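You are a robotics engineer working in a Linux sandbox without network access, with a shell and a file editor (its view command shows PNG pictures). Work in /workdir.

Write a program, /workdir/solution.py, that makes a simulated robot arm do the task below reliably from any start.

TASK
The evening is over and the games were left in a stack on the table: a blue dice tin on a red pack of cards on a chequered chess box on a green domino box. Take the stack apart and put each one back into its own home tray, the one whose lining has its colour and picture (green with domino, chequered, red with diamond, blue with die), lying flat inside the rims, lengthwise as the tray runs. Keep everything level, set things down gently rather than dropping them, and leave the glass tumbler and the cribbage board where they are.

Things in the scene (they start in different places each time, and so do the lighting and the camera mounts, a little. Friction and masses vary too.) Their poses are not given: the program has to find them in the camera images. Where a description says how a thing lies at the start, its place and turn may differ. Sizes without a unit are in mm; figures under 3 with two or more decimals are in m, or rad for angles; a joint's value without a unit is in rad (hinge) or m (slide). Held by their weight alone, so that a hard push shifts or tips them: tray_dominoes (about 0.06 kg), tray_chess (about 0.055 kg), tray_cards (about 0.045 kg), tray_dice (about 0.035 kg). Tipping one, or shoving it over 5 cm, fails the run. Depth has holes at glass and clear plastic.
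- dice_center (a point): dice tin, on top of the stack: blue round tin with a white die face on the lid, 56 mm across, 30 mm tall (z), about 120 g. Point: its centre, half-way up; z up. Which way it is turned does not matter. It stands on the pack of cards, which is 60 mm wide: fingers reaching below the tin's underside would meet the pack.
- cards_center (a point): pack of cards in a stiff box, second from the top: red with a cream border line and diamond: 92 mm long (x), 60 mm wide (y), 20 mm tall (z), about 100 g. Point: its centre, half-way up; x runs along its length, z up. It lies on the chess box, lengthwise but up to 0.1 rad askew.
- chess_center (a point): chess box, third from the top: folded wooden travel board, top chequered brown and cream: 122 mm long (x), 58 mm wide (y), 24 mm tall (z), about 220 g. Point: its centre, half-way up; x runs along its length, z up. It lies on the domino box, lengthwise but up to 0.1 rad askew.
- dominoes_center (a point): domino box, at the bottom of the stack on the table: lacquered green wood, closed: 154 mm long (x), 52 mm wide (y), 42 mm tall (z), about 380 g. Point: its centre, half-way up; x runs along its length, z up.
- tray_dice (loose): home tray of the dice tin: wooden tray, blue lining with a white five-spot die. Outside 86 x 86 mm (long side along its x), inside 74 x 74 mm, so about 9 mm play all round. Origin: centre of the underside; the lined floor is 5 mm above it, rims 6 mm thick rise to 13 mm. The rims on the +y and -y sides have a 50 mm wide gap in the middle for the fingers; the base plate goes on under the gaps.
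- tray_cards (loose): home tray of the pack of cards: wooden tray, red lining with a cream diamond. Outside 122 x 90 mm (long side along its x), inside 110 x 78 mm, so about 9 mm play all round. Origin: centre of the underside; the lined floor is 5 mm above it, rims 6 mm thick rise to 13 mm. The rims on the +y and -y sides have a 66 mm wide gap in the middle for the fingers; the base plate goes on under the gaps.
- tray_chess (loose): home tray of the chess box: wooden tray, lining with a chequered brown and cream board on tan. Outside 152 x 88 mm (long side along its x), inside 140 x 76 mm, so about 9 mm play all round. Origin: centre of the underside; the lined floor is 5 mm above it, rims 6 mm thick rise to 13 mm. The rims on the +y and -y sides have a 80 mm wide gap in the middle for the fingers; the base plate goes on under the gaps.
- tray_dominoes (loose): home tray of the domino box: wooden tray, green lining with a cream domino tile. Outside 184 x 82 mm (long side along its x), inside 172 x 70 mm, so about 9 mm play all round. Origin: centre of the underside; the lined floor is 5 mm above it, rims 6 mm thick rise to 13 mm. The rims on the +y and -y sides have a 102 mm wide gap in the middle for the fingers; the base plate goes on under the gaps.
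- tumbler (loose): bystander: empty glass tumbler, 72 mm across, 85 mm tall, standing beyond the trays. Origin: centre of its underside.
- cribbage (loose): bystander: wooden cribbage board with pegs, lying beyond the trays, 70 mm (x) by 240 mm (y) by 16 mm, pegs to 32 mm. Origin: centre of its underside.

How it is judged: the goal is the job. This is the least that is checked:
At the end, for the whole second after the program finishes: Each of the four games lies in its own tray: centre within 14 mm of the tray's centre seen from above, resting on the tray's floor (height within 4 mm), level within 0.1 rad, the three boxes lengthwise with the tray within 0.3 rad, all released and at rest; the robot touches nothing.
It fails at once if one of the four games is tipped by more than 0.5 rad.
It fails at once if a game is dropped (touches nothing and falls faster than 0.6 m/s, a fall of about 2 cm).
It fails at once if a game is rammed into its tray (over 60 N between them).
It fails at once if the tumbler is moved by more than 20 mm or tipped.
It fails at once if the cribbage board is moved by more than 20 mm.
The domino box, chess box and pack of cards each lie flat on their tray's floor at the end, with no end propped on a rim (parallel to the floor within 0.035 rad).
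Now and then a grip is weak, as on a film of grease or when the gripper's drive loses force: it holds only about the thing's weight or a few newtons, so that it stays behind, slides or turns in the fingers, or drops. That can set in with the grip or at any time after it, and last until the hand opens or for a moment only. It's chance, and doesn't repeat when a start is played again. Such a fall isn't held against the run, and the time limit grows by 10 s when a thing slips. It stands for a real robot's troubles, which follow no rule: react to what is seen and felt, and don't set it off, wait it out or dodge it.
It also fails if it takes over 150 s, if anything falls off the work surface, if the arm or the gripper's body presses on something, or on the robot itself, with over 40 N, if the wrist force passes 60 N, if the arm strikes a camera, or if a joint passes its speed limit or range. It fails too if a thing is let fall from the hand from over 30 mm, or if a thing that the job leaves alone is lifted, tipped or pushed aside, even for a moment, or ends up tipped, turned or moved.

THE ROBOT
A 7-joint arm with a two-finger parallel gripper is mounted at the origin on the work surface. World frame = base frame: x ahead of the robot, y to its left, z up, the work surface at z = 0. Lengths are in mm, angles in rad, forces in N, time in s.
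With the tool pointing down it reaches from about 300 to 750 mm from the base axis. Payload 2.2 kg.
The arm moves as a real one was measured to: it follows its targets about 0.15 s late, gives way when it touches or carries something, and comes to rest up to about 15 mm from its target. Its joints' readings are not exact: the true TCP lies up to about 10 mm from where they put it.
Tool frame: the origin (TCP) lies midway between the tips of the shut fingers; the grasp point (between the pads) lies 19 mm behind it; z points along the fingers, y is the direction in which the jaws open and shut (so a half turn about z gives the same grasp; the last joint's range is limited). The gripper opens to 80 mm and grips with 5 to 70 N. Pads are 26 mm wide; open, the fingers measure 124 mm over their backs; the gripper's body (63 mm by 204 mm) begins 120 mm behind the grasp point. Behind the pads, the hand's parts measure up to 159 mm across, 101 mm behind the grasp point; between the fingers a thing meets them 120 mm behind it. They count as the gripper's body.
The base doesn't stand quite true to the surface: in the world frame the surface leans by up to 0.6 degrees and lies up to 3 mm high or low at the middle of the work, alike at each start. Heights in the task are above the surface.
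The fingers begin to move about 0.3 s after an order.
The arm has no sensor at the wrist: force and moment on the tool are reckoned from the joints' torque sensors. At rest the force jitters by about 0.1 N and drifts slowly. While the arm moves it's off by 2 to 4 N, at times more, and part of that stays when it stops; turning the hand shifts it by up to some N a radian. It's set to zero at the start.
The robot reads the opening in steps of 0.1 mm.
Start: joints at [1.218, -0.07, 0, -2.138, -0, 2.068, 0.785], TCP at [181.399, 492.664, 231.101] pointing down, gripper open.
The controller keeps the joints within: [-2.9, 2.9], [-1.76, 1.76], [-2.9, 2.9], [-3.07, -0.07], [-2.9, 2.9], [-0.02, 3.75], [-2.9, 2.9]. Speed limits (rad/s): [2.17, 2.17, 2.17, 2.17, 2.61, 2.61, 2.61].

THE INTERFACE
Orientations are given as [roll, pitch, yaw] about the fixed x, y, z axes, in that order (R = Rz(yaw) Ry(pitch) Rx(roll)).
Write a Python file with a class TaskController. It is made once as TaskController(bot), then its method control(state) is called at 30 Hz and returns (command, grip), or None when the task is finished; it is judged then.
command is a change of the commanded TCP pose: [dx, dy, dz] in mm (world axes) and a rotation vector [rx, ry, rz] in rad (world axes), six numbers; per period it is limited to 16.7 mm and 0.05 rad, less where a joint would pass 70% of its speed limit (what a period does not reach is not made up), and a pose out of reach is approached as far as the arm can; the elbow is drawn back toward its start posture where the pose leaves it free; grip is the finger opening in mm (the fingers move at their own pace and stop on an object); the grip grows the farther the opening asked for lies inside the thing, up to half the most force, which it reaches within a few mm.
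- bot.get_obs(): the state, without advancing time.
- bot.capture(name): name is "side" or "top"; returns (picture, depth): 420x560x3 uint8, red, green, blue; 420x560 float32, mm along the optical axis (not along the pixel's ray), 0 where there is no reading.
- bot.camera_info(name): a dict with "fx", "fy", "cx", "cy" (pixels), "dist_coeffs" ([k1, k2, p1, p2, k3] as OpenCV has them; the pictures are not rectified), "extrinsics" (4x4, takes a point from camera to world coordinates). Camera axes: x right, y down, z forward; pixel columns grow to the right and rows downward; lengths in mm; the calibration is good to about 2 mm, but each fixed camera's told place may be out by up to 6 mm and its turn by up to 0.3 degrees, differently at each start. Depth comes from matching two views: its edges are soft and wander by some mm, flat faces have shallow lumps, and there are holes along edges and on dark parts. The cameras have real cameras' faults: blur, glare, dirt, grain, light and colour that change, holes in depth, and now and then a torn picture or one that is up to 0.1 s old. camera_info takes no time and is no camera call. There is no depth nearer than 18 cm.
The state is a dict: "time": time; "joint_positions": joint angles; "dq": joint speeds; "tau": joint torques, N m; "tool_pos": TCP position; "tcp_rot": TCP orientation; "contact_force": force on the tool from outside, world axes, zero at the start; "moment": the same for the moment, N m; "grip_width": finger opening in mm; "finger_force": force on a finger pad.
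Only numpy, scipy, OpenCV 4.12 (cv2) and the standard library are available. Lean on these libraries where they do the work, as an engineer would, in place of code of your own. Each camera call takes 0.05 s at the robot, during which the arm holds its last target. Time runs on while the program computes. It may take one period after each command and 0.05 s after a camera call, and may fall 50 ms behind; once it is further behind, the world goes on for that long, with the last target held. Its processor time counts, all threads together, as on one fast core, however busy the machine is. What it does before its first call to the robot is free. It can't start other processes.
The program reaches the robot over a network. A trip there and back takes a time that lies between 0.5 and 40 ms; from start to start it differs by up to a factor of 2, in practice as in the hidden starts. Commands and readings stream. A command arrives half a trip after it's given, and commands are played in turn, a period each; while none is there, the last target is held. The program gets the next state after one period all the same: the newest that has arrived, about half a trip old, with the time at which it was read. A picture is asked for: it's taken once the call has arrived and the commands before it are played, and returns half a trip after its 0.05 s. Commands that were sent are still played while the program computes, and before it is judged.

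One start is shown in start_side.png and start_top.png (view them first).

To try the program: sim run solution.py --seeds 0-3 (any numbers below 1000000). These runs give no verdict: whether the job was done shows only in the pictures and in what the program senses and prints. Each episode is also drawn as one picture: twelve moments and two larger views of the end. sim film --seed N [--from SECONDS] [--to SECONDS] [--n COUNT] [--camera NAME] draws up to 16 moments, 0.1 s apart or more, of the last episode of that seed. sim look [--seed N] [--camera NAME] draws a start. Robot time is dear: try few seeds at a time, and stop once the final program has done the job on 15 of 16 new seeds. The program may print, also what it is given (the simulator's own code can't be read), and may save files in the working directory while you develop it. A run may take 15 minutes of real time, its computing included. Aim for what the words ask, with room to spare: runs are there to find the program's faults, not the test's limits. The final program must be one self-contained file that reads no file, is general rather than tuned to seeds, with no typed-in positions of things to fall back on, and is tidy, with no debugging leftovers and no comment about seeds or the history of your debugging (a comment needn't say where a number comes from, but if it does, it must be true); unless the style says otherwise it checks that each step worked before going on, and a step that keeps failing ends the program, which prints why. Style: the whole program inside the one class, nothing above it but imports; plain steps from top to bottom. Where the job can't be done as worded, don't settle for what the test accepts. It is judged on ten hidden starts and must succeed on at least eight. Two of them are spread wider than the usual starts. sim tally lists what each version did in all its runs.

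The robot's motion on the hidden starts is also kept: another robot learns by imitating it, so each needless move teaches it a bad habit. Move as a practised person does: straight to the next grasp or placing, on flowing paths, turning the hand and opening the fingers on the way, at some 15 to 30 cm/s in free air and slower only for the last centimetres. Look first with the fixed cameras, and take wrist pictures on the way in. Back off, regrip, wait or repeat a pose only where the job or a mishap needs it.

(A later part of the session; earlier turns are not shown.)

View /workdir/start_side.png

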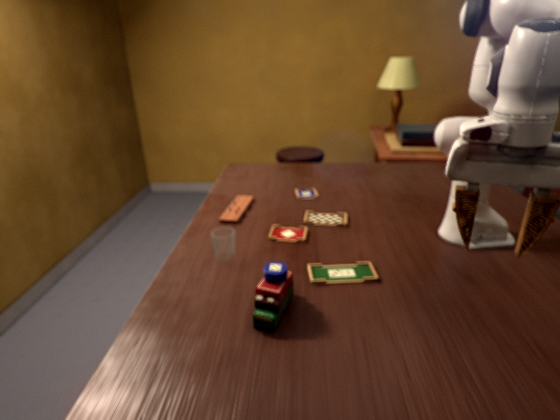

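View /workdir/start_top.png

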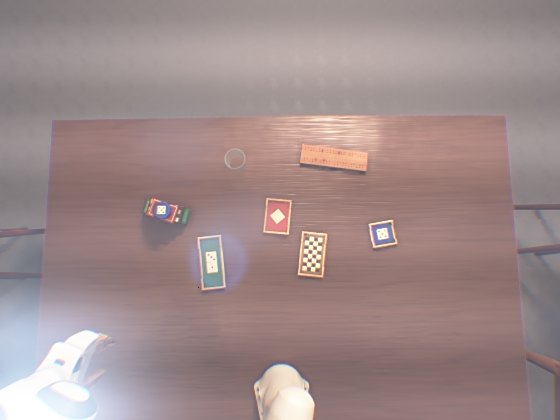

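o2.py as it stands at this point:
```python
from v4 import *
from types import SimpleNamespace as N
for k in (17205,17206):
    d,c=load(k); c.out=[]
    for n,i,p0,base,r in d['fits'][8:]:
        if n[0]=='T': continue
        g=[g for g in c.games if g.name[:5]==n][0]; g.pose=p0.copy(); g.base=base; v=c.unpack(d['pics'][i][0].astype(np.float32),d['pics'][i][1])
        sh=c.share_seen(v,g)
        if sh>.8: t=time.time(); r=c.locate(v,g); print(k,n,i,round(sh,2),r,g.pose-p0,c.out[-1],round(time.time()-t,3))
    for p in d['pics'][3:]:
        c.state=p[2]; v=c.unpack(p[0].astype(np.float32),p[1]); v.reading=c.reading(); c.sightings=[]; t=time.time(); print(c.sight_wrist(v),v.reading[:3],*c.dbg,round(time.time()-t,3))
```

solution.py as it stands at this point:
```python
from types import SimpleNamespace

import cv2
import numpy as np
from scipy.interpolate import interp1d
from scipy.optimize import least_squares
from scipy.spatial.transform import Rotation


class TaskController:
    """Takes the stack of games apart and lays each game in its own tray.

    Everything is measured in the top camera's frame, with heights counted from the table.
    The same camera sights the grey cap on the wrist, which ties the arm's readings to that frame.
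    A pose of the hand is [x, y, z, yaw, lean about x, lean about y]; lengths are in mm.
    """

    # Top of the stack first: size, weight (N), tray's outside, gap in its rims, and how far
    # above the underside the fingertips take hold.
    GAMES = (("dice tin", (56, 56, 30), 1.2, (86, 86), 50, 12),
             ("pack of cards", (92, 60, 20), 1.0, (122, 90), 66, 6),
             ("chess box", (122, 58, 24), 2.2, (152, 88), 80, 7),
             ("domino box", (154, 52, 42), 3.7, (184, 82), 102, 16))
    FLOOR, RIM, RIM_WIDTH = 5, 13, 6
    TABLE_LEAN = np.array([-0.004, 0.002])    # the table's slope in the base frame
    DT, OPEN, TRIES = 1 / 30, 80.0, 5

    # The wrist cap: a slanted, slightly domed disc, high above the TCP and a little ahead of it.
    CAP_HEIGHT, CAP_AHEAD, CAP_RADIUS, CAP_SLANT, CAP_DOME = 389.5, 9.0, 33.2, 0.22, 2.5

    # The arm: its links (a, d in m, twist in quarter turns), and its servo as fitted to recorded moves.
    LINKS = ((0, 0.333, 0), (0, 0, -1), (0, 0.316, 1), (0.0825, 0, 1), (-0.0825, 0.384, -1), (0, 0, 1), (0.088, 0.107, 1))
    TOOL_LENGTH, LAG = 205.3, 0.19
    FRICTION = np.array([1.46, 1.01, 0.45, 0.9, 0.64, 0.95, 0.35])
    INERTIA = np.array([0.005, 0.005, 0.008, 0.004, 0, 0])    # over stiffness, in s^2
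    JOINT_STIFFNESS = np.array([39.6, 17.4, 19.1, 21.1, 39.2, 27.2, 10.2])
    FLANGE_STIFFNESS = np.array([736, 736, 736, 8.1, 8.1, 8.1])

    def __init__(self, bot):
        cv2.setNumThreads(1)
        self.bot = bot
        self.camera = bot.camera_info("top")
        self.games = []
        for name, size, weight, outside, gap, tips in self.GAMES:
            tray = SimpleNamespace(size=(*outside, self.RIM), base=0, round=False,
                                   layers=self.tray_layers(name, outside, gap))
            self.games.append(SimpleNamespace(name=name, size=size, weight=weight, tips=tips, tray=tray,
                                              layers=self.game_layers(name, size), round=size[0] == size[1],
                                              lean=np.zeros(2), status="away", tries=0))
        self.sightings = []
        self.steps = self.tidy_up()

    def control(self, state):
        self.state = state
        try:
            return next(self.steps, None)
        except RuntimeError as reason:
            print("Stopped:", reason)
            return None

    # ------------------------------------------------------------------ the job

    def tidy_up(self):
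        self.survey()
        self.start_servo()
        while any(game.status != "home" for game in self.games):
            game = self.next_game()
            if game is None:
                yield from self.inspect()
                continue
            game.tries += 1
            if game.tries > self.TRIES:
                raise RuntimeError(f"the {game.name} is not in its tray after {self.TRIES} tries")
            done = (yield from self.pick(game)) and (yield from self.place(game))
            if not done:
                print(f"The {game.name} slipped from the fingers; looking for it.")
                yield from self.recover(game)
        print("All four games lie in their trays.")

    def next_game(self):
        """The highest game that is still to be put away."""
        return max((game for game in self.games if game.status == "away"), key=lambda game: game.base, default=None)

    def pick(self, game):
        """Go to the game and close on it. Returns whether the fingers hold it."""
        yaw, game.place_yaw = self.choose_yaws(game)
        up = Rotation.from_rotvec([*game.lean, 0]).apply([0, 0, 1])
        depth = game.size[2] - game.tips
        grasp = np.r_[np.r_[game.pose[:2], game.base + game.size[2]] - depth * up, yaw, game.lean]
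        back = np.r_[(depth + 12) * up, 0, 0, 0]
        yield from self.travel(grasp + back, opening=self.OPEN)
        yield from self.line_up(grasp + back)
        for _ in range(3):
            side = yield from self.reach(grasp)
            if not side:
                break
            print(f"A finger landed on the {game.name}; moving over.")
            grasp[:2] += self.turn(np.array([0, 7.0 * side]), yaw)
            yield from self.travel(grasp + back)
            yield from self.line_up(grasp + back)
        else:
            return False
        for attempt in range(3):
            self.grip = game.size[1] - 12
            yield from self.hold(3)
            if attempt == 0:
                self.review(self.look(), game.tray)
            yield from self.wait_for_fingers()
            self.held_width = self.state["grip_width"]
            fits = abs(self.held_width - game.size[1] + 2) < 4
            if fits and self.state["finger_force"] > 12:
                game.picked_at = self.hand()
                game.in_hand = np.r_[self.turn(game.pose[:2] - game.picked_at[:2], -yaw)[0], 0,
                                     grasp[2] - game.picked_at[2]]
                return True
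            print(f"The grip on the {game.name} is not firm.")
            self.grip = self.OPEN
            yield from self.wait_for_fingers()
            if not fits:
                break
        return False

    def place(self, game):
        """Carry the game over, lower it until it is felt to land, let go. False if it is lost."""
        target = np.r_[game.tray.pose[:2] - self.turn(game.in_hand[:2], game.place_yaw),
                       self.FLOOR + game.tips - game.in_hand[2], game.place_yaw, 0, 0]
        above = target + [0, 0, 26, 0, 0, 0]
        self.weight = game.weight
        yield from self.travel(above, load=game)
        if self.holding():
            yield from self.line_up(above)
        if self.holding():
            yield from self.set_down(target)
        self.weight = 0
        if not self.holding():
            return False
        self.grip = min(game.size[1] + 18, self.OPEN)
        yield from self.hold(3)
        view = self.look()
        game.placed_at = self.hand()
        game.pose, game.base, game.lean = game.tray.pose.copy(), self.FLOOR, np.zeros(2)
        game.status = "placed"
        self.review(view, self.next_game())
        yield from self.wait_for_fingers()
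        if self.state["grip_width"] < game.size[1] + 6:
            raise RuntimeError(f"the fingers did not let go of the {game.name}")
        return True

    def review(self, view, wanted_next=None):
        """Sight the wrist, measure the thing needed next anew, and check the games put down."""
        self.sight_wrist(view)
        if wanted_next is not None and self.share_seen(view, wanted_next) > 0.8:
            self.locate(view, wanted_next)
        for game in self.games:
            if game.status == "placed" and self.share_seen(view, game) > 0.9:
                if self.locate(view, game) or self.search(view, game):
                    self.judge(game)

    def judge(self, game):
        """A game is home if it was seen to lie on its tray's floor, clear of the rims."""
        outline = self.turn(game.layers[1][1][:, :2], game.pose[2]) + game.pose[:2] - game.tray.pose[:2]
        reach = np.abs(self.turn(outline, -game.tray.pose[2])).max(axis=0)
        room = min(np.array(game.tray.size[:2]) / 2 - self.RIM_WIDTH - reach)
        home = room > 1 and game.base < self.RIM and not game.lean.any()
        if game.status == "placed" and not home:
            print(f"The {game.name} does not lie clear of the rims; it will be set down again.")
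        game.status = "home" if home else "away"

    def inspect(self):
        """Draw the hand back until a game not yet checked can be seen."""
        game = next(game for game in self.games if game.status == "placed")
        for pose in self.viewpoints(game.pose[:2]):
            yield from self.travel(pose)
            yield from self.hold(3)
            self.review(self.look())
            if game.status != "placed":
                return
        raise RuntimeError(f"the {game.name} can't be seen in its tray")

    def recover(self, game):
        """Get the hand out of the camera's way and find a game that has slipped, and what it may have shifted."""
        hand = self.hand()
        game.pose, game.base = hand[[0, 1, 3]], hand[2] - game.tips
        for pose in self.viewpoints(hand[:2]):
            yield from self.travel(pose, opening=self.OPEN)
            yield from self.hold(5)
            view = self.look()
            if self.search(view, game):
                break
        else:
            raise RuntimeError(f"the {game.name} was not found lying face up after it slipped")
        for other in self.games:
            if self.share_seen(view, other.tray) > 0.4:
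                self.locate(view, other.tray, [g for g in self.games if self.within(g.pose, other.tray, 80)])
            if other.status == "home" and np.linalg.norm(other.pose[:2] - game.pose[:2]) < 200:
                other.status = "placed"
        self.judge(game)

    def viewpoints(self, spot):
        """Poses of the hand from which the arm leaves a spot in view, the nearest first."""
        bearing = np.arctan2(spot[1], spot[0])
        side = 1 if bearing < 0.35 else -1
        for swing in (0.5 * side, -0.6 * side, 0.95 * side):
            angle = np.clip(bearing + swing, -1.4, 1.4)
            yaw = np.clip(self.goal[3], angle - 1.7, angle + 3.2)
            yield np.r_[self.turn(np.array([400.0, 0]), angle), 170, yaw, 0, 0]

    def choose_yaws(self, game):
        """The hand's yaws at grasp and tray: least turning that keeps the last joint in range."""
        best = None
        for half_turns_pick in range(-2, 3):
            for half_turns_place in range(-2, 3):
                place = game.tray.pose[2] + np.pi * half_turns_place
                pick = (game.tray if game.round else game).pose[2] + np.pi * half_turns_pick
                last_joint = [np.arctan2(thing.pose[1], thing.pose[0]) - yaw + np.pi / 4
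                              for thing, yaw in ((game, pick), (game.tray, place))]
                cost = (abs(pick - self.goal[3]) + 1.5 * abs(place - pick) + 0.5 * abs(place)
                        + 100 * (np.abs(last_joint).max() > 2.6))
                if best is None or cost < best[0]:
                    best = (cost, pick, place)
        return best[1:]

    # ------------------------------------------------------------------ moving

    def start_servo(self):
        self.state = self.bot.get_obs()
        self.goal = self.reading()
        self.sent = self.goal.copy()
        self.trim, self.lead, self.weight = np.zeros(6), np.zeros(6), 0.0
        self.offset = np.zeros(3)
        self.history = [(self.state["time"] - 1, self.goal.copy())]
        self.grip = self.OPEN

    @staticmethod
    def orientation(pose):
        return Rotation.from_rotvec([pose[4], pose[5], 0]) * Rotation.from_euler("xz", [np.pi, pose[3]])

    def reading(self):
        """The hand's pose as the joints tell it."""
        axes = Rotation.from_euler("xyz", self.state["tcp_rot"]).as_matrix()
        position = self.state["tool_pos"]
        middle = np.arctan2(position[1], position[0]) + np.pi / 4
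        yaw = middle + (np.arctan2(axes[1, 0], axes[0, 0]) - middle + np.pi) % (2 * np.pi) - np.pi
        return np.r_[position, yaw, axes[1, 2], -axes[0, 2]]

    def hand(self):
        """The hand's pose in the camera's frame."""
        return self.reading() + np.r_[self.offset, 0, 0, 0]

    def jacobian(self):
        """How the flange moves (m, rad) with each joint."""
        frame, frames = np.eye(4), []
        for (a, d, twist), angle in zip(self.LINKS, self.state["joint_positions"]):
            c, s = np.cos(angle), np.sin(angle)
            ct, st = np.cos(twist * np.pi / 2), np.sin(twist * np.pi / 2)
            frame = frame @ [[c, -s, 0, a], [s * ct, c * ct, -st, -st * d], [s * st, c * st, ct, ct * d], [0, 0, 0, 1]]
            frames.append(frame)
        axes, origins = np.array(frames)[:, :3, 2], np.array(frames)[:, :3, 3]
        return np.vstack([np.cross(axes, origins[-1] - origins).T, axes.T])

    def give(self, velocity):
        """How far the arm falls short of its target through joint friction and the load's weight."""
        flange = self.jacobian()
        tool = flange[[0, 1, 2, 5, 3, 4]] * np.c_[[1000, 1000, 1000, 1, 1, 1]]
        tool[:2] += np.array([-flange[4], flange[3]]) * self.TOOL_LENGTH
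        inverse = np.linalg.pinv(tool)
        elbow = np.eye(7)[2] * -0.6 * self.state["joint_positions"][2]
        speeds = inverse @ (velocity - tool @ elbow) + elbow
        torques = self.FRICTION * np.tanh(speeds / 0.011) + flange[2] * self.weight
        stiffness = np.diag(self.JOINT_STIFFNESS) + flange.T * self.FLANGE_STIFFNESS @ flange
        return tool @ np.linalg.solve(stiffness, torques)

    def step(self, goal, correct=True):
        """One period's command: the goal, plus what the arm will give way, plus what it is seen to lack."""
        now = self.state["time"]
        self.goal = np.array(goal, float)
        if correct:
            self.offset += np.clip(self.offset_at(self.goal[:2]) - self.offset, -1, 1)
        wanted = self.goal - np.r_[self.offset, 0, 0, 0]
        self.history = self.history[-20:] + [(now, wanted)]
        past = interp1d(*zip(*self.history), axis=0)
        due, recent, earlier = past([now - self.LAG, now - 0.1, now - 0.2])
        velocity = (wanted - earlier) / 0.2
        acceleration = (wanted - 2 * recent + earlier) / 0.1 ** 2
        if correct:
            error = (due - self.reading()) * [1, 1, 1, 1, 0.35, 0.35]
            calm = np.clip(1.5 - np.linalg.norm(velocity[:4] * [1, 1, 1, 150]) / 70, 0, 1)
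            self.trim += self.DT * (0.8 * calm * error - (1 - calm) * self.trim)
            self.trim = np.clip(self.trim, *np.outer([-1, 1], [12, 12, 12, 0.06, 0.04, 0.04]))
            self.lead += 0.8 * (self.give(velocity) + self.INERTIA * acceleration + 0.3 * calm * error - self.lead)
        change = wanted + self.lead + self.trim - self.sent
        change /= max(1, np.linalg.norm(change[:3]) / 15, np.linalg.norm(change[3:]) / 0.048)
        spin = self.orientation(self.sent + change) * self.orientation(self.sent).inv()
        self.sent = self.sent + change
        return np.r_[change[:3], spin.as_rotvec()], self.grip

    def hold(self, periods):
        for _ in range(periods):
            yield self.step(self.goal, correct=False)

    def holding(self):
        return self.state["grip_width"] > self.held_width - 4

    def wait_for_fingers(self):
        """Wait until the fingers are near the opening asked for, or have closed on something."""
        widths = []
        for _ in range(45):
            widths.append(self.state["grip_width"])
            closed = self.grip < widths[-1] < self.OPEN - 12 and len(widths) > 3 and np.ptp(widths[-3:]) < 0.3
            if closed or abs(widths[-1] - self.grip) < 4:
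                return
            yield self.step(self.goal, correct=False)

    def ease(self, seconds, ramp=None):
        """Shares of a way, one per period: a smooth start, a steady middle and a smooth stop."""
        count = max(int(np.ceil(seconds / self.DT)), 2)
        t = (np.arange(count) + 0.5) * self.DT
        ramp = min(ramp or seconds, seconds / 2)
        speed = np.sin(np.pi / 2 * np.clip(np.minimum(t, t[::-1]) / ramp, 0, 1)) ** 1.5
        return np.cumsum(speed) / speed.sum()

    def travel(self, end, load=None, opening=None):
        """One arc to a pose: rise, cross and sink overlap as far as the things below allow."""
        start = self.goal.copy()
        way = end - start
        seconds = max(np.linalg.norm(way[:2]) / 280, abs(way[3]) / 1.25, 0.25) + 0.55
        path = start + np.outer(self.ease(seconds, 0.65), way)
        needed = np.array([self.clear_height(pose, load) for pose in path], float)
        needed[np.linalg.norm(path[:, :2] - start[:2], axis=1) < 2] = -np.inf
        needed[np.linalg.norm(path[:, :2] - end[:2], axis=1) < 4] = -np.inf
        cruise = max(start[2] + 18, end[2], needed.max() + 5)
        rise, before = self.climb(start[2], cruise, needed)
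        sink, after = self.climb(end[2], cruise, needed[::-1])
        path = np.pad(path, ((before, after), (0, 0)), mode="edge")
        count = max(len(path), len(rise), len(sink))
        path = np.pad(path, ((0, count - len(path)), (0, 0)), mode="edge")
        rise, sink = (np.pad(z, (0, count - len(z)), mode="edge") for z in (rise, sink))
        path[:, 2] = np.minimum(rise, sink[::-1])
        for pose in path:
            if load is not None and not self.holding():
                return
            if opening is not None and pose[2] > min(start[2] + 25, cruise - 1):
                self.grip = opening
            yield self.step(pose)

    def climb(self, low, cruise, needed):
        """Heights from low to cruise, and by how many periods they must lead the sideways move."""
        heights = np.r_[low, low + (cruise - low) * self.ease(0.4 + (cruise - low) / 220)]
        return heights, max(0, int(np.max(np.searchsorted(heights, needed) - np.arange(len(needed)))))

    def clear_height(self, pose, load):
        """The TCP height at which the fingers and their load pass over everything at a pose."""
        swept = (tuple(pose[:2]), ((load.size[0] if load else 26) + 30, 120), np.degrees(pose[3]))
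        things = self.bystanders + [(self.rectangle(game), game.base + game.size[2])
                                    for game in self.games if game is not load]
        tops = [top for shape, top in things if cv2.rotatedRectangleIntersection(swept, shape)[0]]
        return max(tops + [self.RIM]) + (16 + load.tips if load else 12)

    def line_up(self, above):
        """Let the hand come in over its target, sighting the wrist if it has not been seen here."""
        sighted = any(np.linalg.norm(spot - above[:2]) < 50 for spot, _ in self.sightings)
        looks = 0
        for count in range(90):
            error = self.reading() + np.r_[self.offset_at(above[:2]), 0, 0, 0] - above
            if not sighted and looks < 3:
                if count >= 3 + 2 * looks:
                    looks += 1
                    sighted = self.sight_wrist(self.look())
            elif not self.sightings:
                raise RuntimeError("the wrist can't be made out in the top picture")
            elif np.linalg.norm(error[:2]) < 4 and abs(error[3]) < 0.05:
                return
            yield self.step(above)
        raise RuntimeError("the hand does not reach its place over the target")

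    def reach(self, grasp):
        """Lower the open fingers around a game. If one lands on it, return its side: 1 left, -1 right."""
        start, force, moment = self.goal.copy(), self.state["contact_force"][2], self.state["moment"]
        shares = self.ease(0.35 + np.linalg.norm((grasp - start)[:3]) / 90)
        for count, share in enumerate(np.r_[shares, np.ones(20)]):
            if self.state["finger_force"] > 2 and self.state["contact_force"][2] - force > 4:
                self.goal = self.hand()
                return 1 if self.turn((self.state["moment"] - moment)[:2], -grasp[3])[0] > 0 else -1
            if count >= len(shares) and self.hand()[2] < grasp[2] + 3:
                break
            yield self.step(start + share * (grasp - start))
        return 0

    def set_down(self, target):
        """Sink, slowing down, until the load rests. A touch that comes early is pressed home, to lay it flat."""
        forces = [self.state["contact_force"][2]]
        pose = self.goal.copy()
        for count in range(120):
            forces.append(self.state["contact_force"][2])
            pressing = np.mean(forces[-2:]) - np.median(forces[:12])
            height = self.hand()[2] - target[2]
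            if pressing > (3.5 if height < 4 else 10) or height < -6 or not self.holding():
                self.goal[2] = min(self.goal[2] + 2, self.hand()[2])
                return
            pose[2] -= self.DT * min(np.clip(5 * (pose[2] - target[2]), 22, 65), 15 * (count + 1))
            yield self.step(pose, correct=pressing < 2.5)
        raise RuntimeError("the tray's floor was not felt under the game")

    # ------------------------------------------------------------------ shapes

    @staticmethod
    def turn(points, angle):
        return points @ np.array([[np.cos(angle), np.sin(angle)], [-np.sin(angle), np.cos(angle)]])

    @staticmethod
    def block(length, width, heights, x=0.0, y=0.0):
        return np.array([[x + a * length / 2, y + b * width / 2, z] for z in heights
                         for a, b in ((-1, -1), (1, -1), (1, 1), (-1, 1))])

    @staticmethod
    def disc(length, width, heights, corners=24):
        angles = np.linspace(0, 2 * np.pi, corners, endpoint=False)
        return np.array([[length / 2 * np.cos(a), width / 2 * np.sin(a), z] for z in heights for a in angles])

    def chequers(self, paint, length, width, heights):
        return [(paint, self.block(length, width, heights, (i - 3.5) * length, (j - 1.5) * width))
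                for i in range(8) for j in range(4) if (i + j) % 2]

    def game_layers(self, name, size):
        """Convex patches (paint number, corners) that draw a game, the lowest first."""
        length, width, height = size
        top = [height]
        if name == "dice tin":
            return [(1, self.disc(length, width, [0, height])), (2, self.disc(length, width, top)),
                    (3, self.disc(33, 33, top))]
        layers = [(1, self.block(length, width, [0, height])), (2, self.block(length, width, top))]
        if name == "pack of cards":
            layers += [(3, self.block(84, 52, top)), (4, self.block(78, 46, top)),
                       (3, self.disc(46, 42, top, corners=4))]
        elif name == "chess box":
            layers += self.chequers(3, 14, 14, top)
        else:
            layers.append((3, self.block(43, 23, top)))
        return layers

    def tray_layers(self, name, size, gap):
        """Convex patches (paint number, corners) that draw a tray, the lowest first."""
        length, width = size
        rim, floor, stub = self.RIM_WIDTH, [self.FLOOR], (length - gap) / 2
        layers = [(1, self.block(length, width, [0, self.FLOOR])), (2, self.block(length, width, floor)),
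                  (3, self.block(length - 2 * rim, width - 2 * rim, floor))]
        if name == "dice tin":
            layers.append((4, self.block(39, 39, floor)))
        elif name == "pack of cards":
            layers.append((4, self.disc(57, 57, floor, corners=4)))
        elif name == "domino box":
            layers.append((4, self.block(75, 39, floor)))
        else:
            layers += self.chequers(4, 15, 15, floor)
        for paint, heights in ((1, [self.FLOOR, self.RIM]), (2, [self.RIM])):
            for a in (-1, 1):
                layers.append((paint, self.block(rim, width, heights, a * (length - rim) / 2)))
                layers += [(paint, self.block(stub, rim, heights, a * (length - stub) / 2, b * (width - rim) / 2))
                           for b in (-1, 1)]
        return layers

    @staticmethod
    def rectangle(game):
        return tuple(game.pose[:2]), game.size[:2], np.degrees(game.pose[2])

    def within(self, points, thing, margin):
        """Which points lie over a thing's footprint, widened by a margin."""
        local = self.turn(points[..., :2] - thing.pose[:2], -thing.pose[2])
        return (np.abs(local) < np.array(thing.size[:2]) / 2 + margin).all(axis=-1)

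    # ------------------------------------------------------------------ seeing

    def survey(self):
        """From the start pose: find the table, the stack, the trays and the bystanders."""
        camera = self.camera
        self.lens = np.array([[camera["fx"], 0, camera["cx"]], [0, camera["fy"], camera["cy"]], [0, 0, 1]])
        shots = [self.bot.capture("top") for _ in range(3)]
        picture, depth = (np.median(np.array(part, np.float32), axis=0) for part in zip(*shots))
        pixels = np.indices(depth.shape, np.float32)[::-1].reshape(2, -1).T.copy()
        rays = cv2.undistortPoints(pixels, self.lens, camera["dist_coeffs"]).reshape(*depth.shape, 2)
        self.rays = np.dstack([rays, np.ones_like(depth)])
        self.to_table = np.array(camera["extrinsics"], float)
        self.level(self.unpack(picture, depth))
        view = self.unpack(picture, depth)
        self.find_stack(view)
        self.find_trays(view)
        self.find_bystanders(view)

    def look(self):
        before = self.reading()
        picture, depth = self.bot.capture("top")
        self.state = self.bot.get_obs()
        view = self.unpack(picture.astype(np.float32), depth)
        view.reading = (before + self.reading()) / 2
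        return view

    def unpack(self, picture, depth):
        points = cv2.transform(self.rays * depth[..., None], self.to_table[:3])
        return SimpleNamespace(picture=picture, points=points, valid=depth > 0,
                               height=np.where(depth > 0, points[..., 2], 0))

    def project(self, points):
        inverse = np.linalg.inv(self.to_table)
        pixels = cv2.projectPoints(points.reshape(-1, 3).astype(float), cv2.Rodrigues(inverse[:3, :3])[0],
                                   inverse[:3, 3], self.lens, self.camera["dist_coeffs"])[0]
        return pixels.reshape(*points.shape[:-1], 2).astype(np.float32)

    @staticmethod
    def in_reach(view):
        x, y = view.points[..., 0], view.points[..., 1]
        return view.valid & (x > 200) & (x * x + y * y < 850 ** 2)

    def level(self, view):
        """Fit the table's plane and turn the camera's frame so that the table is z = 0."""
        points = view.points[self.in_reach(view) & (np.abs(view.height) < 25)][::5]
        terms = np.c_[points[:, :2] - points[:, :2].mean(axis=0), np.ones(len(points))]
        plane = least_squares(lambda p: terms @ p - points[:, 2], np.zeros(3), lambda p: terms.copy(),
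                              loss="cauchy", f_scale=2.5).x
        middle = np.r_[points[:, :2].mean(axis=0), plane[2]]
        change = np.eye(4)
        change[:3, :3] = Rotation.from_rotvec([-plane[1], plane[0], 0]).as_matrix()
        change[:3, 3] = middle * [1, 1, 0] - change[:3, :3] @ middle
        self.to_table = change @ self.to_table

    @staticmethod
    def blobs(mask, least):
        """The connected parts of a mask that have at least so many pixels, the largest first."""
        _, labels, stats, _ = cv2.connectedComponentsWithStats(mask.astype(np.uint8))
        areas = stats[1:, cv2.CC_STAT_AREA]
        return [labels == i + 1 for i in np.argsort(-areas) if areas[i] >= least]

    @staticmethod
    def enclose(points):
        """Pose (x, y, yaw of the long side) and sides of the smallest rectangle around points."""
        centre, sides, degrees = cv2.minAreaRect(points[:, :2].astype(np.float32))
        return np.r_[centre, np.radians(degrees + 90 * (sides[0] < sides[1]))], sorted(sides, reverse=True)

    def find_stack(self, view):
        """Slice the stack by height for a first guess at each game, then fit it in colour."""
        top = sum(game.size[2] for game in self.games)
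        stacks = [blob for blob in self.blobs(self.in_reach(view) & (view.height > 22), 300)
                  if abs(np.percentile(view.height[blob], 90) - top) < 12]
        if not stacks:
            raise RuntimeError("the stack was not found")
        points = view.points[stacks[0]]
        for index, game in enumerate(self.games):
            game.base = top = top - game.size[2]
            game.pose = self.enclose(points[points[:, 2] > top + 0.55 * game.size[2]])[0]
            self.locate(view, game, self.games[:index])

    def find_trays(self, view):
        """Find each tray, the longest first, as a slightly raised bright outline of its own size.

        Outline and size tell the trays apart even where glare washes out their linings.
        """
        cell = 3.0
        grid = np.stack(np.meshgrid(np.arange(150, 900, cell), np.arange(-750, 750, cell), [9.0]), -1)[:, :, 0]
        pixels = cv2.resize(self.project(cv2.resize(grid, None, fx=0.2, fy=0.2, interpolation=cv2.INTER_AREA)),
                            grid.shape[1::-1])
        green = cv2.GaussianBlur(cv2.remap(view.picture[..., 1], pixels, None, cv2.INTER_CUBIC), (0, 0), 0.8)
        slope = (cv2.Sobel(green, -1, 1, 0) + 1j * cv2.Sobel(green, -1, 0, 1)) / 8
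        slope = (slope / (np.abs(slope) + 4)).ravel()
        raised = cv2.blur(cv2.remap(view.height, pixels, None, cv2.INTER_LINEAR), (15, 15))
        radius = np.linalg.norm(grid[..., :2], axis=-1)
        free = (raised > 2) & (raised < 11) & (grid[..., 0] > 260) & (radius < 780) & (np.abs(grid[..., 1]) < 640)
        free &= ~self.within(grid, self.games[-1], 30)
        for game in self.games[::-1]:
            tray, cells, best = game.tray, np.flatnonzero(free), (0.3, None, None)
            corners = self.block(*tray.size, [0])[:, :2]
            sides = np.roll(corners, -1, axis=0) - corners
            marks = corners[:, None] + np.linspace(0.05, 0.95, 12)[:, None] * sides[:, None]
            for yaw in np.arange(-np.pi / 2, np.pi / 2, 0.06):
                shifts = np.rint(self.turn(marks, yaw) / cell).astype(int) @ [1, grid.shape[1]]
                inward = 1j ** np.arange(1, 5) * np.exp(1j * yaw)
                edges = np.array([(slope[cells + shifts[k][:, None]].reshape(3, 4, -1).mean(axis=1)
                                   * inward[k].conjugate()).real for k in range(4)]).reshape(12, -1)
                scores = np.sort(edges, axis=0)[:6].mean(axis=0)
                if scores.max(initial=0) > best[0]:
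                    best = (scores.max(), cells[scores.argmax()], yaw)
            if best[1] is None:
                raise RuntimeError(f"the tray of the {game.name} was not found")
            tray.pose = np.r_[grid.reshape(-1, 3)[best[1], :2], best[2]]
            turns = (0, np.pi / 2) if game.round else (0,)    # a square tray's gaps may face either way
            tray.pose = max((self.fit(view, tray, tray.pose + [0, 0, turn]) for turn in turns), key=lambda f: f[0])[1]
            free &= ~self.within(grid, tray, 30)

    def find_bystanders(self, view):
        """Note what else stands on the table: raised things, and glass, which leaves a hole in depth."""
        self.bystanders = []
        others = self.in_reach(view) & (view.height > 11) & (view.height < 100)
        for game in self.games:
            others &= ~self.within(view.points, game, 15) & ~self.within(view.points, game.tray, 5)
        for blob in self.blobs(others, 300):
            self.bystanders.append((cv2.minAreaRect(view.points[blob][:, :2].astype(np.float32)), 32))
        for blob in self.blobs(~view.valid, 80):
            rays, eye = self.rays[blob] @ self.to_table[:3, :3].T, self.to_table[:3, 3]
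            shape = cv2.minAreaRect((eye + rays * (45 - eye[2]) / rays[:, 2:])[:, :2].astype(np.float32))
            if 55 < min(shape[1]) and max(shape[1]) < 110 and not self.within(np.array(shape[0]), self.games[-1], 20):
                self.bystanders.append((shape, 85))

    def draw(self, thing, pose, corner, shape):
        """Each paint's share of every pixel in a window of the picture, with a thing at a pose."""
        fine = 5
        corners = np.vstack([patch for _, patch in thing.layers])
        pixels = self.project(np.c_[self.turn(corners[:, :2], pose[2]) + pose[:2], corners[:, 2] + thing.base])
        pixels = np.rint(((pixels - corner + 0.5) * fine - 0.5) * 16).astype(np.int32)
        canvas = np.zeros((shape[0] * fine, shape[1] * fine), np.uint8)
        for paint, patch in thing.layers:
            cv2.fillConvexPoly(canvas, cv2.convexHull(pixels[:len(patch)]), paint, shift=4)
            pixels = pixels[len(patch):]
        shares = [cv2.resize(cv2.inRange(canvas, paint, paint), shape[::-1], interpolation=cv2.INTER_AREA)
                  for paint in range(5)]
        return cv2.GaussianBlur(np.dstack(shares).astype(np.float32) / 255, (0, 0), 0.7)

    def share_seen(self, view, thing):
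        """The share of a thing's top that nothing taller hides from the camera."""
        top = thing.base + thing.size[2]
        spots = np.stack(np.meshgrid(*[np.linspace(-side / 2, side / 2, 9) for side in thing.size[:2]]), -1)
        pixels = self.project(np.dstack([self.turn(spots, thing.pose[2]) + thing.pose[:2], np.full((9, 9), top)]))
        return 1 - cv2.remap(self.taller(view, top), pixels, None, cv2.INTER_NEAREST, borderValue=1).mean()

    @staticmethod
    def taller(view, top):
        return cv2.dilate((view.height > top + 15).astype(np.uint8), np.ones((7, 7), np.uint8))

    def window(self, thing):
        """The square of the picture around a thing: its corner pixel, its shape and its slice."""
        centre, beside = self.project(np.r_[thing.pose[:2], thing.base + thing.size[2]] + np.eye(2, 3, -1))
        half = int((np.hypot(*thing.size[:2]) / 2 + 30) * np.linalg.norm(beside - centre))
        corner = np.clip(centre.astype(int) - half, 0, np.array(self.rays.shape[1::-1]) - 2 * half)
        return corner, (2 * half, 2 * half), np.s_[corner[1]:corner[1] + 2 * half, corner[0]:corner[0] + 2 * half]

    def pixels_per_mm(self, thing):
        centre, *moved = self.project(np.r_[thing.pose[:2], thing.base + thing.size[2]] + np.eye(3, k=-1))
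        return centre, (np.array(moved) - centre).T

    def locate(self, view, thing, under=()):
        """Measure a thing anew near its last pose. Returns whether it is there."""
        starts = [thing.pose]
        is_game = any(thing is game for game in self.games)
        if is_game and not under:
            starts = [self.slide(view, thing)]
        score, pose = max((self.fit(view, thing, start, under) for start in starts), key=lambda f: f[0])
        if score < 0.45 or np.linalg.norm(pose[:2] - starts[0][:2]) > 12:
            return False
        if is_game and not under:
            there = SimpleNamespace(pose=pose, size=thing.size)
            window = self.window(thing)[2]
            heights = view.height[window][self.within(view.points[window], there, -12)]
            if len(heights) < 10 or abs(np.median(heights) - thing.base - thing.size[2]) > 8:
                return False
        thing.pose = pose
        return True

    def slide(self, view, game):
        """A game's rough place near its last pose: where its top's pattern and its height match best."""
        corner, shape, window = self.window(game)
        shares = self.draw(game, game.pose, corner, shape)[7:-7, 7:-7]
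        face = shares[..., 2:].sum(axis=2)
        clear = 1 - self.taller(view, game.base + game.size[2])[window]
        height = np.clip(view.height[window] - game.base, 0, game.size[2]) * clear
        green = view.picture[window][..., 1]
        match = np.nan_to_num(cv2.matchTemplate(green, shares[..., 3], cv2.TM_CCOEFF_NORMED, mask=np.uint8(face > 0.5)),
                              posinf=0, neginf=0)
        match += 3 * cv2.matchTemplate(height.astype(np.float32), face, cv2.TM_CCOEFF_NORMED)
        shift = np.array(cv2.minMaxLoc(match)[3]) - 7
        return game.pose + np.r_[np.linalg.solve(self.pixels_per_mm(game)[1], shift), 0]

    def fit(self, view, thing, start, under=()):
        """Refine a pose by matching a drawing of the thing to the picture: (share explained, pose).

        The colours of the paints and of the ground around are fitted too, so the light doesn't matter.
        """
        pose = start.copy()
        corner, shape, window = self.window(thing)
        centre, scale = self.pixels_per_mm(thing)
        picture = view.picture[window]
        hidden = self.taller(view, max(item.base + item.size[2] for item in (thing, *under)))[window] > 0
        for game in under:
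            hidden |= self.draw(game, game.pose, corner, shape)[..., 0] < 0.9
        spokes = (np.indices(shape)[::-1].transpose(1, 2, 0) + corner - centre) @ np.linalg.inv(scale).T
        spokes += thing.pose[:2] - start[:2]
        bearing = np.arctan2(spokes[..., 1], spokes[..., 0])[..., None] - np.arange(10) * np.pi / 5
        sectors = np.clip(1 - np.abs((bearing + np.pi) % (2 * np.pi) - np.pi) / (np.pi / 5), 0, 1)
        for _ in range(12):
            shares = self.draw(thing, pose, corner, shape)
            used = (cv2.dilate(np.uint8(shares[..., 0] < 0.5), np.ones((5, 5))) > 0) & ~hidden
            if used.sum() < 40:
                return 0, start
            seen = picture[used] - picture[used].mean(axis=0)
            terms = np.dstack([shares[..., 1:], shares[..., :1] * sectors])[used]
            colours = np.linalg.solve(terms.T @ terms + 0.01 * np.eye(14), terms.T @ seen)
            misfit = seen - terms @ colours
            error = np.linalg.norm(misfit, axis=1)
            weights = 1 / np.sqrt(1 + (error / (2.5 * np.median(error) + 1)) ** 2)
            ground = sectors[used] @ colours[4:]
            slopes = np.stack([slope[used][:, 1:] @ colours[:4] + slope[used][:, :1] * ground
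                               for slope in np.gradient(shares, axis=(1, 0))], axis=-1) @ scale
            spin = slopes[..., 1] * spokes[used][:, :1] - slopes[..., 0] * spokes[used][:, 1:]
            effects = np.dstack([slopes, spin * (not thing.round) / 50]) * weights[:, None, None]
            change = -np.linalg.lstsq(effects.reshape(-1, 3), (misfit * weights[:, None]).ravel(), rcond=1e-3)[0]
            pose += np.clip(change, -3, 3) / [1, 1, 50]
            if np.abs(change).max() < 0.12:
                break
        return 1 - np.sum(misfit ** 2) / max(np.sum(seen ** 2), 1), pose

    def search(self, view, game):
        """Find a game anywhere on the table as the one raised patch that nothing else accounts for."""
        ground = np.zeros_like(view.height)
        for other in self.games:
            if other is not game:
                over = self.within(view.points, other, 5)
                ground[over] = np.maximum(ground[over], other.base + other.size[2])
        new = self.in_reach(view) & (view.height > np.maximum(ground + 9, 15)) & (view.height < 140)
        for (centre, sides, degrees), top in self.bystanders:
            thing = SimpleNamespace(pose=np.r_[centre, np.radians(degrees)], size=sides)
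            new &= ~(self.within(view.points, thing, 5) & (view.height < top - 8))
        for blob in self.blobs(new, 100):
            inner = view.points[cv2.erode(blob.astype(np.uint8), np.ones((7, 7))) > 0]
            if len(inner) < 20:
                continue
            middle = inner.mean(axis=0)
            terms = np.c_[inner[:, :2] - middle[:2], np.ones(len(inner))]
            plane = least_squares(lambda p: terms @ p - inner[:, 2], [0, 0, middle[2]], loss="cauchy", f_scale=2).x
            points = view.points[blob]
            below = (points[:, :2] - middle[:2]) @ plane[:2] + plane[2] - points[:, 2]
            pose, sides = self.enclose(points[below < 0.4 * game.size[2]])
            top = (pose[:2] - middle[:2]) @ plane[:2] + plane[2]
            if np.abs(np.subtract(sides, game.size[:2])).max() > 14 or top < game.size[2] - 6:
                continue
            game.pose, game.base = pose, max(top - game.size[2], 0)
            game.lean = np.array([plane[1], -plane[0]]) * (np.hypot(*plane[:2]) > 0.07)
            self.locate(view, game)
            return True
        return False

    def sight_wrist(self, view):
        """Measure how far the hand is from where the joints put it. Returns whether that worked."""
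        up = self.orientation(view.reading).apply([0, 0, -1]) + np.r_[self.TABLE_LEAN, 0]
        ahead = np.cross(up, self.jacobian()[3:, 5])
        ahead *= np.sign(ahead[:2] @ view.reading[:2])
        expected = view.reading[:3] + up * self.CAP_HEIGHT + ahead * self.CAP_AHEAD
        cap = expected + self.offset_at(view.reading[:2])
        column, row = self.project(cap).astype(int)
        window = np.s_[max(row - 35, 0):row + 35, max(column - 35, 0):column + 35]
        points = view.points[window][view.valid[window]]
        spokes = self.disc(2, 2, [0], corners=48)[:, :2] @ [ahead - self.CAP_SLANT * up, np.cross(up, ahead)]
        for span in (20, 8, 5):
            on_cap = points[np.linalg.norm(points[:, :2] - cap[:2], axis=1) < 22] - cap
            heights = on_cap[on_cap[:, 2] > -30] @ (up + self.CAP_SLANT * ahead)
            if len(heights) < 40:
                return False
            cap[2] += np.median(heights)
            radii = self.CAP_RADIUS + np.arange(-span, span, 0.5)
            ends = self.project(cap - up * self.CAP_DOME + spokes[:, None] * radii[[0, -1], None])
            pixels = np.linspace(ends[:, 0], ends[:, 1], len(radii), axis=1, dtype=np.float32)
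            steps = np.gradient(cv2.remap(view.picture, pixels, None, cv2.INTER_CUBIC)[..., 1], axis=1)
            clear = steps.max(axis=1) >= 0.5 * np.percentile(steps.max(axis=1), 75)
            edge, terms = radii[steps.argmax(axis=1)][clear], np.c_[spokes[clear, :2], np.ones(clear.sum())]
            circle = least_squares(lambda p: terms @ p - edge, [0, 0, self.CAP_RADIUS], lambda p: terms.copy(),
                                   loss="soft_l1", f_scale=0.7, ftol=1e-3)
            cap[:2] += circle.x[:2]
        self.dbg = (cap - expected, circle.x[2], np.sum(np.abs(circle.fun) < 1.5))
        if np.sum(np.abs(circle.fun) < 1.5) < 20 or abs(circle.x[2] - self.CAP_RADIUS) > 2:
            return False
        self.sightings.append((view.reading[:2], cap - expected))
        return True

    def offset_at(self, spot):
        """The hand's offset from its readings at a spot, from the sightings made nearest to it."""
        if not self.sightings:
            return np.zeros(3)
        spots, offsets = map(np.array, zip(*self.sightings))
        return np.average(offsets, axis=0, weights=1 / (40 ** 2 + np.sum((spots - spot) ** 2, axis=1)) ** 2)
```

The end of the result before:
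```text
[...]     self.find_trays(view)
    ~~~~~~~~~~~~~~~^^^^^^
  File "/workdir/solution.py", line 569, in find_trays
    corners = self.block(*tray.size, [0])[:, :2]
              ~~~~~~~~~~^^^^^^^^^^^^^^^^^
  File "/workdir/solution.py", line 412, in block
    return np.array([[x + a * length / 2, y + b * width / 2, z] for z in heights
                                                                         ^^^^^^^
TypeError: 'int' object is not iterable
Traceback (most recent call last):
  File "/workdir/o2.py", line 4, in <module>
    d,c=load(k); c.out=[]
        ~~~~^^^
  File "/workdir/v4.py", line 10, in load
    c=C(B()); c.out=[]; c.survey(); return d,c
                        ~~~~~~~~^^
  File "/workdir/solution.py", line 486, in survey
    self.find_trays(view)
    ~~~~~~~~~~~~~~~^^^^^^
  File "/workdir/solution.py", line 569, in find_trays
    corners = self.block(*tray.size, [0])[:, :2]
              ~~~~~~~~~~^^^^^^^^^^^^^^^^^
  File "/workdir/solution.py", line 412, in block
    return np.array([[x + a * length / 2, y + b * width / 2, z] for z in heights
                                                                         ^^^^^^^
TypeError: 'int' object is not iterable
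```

```bash
cd /workdir; sed -i 's/self.block(\*tray.size, \[0\])/self.block(*tray.size[:2], [0])/' solution.py; export OMP_NUM_THREADS=1; python3 off.py | grep -v pkl| cut -c1-170; python3 o2.py
```

```text
       [-1.7  0.4  0.6] e0.930 | [-0.8  0.  -1.8] e0.863 | [-0.9  0.5  1.6] e0.927 | [ 0.2 -0.5 -0.6] e0.917 | [-0.1 -0.9 -0.6] e0.860
       [0.4 0.2 0. ] e0.904 | [-0.7 -1.1  0.3] e0.888 | [-1.6 -0.2 -0.8] e0.932 | [-1.3 -0.4 -1.4] e0.916 | [-1.  -0.1 -1.4] e0.921
       [-0.7  0.2  0.8] e0.873 | [ 2.  -1.5  1.1] e0.875 | [1.6 0.4 1.8] e0.915 | [0.3 1.5 1.3] e0.872 | [0.1 1.5 1.1] e0.876
       [ 0.4 -1.3  0.2] e0.850 | [ 1.8 -2.5  0.2] e0.830 | [ 0.6 -0.9  1.6] e0.851 | [ 1.5 -0.1 -0. ] e0.893 | [1.1 0.5 0. ] e0.889
       [ 0.  -0.7 -0.1] e0.930 | [-1.   1.3 -1.4] e0.826 | [ 0.9  0.3 -0.4] e0.913 | [ 1.2  0.7 -0.8] e0.879 | [ 0.2  1.  -0.8] e0.908
       [-1.1 -0.3 -1. ] e0.936 | [-0.7  1.2  0.9] e0.901 | [-0.9  0.4  0.7] e0.941 | [-1.5  1.1  2. ] e0.891 | [-1.7  1.9  2. ] e0.908
       [-0.1  0.9  0.3] e0.921 | [-0.6 -1.5  0.6] e0.883 | [-0.5  0.5  1. ] e0.888 | [ 0.4 -0.1 -0.5] e0.907 | [ 1.1 -0.6 -0.4] e0.853
       [ 0.1  0.9 -0.5] e0.744 | [-0.6  0.2 -1.6] e0.731 | [ 2.3  0.3 -1.1] e0.717 | [ 2.1 -0.7 -1.3] e0.827 | [ 1.9 -0.5 -1.3] e0.834
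       [ 1.1 -0.7 -1. ] e0.930 | [-0.2  0.2 -1.1] e0.862 | [-0.3 -1.5  1.7] e0.912 | [-0.1  0.2 -1.2] e0.837 | [ 0.4  0.9 -1.6] e0.788
       [ 2.7 -0.7  1. ] e0.798 | [ 1.6  0.8 -0.5] e0.896 | [-1.8 -0.1  0.4] e0.930 | [ 0.2 -0.1  1.1] e0.901 | [ 0.  -0.2  1.2] e0.908
       [-0.6 -0.5 -1. ] e0.901 | [-0.9 -0.5  0.5] e0.847 | [-0.8  1.3  1. ] e0.935 | [ 0.1  1.8 -0. ] e0.894 | [-0.1  0.7 -0. ] e0.874
       [-1.4  2.   1.2] e0.901 | [-0.4 -1.6  0.6] e0.897 | [ 0.  -0.2 -0.7] e0.917 | [ 0.2 -0.7  0.6] e0.886 | [-0.1 -0.5  0.6] e0.905
       [-0.8  3.5  0.7] e0.896 | [-0.1 -0.2 -1.7] e0.863 | [-0.4 -1.  -0.5] e0.916 | [-0.7  1.5 -1.4] e0.882 | [-1.1  0.8 -1.3] e0.871
       [-0.4 -1.4  1.5] e0.882 | [-0.3  0.2  1.2] e0.882 | [ 1.4 -1.2 -0.5] e0.787 | [ 0.6 -0.6  1.9] e0.903 | [ 0.7 -1.1  1.9] e0.909
       [-1.3 -1.3 -0.6] e0.911 | [-0.7  0.5  1. ] e0.900 | [-0.  -0.5  0.9] e0.880 | [-1.6  0.3  0.8] e0.908 | [-1.5  0.7  0.9] e0.888
       [0.5 0.4 0.4] e0.888 | [ 0.8  1.5 -1.2] e0.857 | [ 1.2 -0.5  1.7] e0.882 | [-1.4 -0.6  1.5] e0.902 | [-1.4 -0.2  1.5] e0.901
       [0.1 1.7 0.9] e0.921 | [ 0.   0.7 -0.4] e0.855 | [-1.   1.9 -1.4] e0.928 | [-0.6  0.8  0.5] e0.873 | [-0.6  0.4  0.5] e0.905
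       [ 1.3 -0.5 -0.6] e0.921 | [ 1.6  0.5 -0. ] e0.857 | [-1.1 -1.4  0.5] e0.913 | [ 1.4 -1.4  0.5] e0.886 | [ 2.  -1.4  0.4] e0.892
17205 dice  7 1.0 True [5.61 8.45 0.  ] [ 2. -2.  0.] e0.846 0.013
17205 chess 9 1.0 True [ 1.22 -1.53 -0.01] [ 1.2 -1.5 -0.6] e0.920 0.014
17205 pack  10 1.0 True [-5.53 -6.43  0.01] [1.5 0.9 0.6] e0.732 0.01
17205 domin 12 1.0 True [-3.33  3.16  0.01] [ 0.1 -0.4  0.4] e0.929 0.011
17205 chess 13 1.0 True [-0.74  0.81  0.01] [-0.7  0.8  0.7] e0.806 0.015
17205 domin 16 1.0 True [-17.59  -1.76   0.01] [-0.4  2.   0.5] e0.852 0.022
True [ 468.01 -214.5   126.82] [-3.19  4.81 -2.67] 33.130491548466274 48 0.011
True [ 465.41 -212.77   95.96] [-3.02  5.29  0.15] 33.16044267003804 45 0.005
True [ 584.79 -352.66   31.95] [-3.17  6.1  -3.54] 33.23197489782507 37 0.01
True [ 585.3  -348.03   13.86] [-2.88  5.72 -2.17] 33.301596485117905 39 0.007
True [ 463.04 -218.48   69.6 ] [-2.98  5.03 -1.45] 33.137075376258814 46 0.008
True [515.97 478.31  25.38] [ 1.19 -5.04 -5.  ] 32.7311128829551 36 0.009
True [510.58 468.42  17.93] [ 1.78 -3.62 -3.66] 32.824704800243666 38 0.008
True [ 468.19 -223.69   43.62] [-3.    5.48  0.09] 33.0200991284887 46 0.005
True [496.11  37.5   28.09] [-2.76  0.57 -3.23] 32.851593343964176 40 0.005
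True [504.51  34.76   8.33] [-2.13  0.23 -2.95] 32.96821693383494 45 0.01
True [ 459.96 -221.47   11.26] [-2.72  4.96  0.06] 32.950736504602986 44 0.012
True [522.56 281.87  36.89] [-1.   -1.45 -4.24] 32.61544519095082 43 0.012
True [524.15 277.92  22.02] [-0.28 -2.17 -3.51] 32.57419533289025 44 0.012
True [394.54  -2.99 168.98] [-2.8   1.58 -1.94] 33.1164193627775 36 0.011
True [288.17  -1.    22.83] [-3.85  1.32 -1.76] 32.891186756227064 41 0.013
True [295.33  -1.    24.63] [-3.04  1.12 -2.3 ] 32.95822611844502 41 0.011
17206 pack  6 1.0 True [-0.11  0.39  0.01] [-0.1  0.4  0.4] e0.791 0.007
17206 dice  7 1.0 True [4.69 6.48 0.  ] [ 1.1 -0.4  0. ] e0.884 0.007
17206 chess 9 1.0 False [0. 0. 0.] [-1.4  3.  -1.8] e0.711 0.012
True [571.3   88.8  127.11] [-12.33   7.83  -6.52] 32.60908100964731 48 0.006
True [576.45  83.99  98.48] [-12.12   8.58  -3.78] 32.6237003529238 47 0.005
True [ 400.36 -189.57   38.21] [-11.89  11.24  -4.06] 33.105653490426825 47 0.005
True [ 408.39 -187.75   16.14] [-11.51  13.32  -3.61] 33.20436019666174 46 0.005
True [573.66  83.61  59.61] [-11.94   8.14  -0.29] 32.9130889499041 47 0.005
True [549.15 321.54  27.8 ] [-11.13   3.6   -5.52] 32.14368003597679 46 0.009
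True [556.98 320.37  26.3 ] [-10.34   3.15  -4.11] 32.26703144573958 44 0.008
True [565.18  83.66  48.26] [-12.05   8.22  -3.16] 32.62248623272588 47 0.008
True [319.76 235.28 169.99] [-9.42  3.93 -6.02] 31.970224331358924 27 0.009
True [ 360.3  -175.86  168.46] [-11.81  11.29  -4.19] 32.88509816461191 45 0.008
True [174.84 344.82 168.46] [-8.12  1.4  -6.87] 31.76046274032676 27 0.007
```

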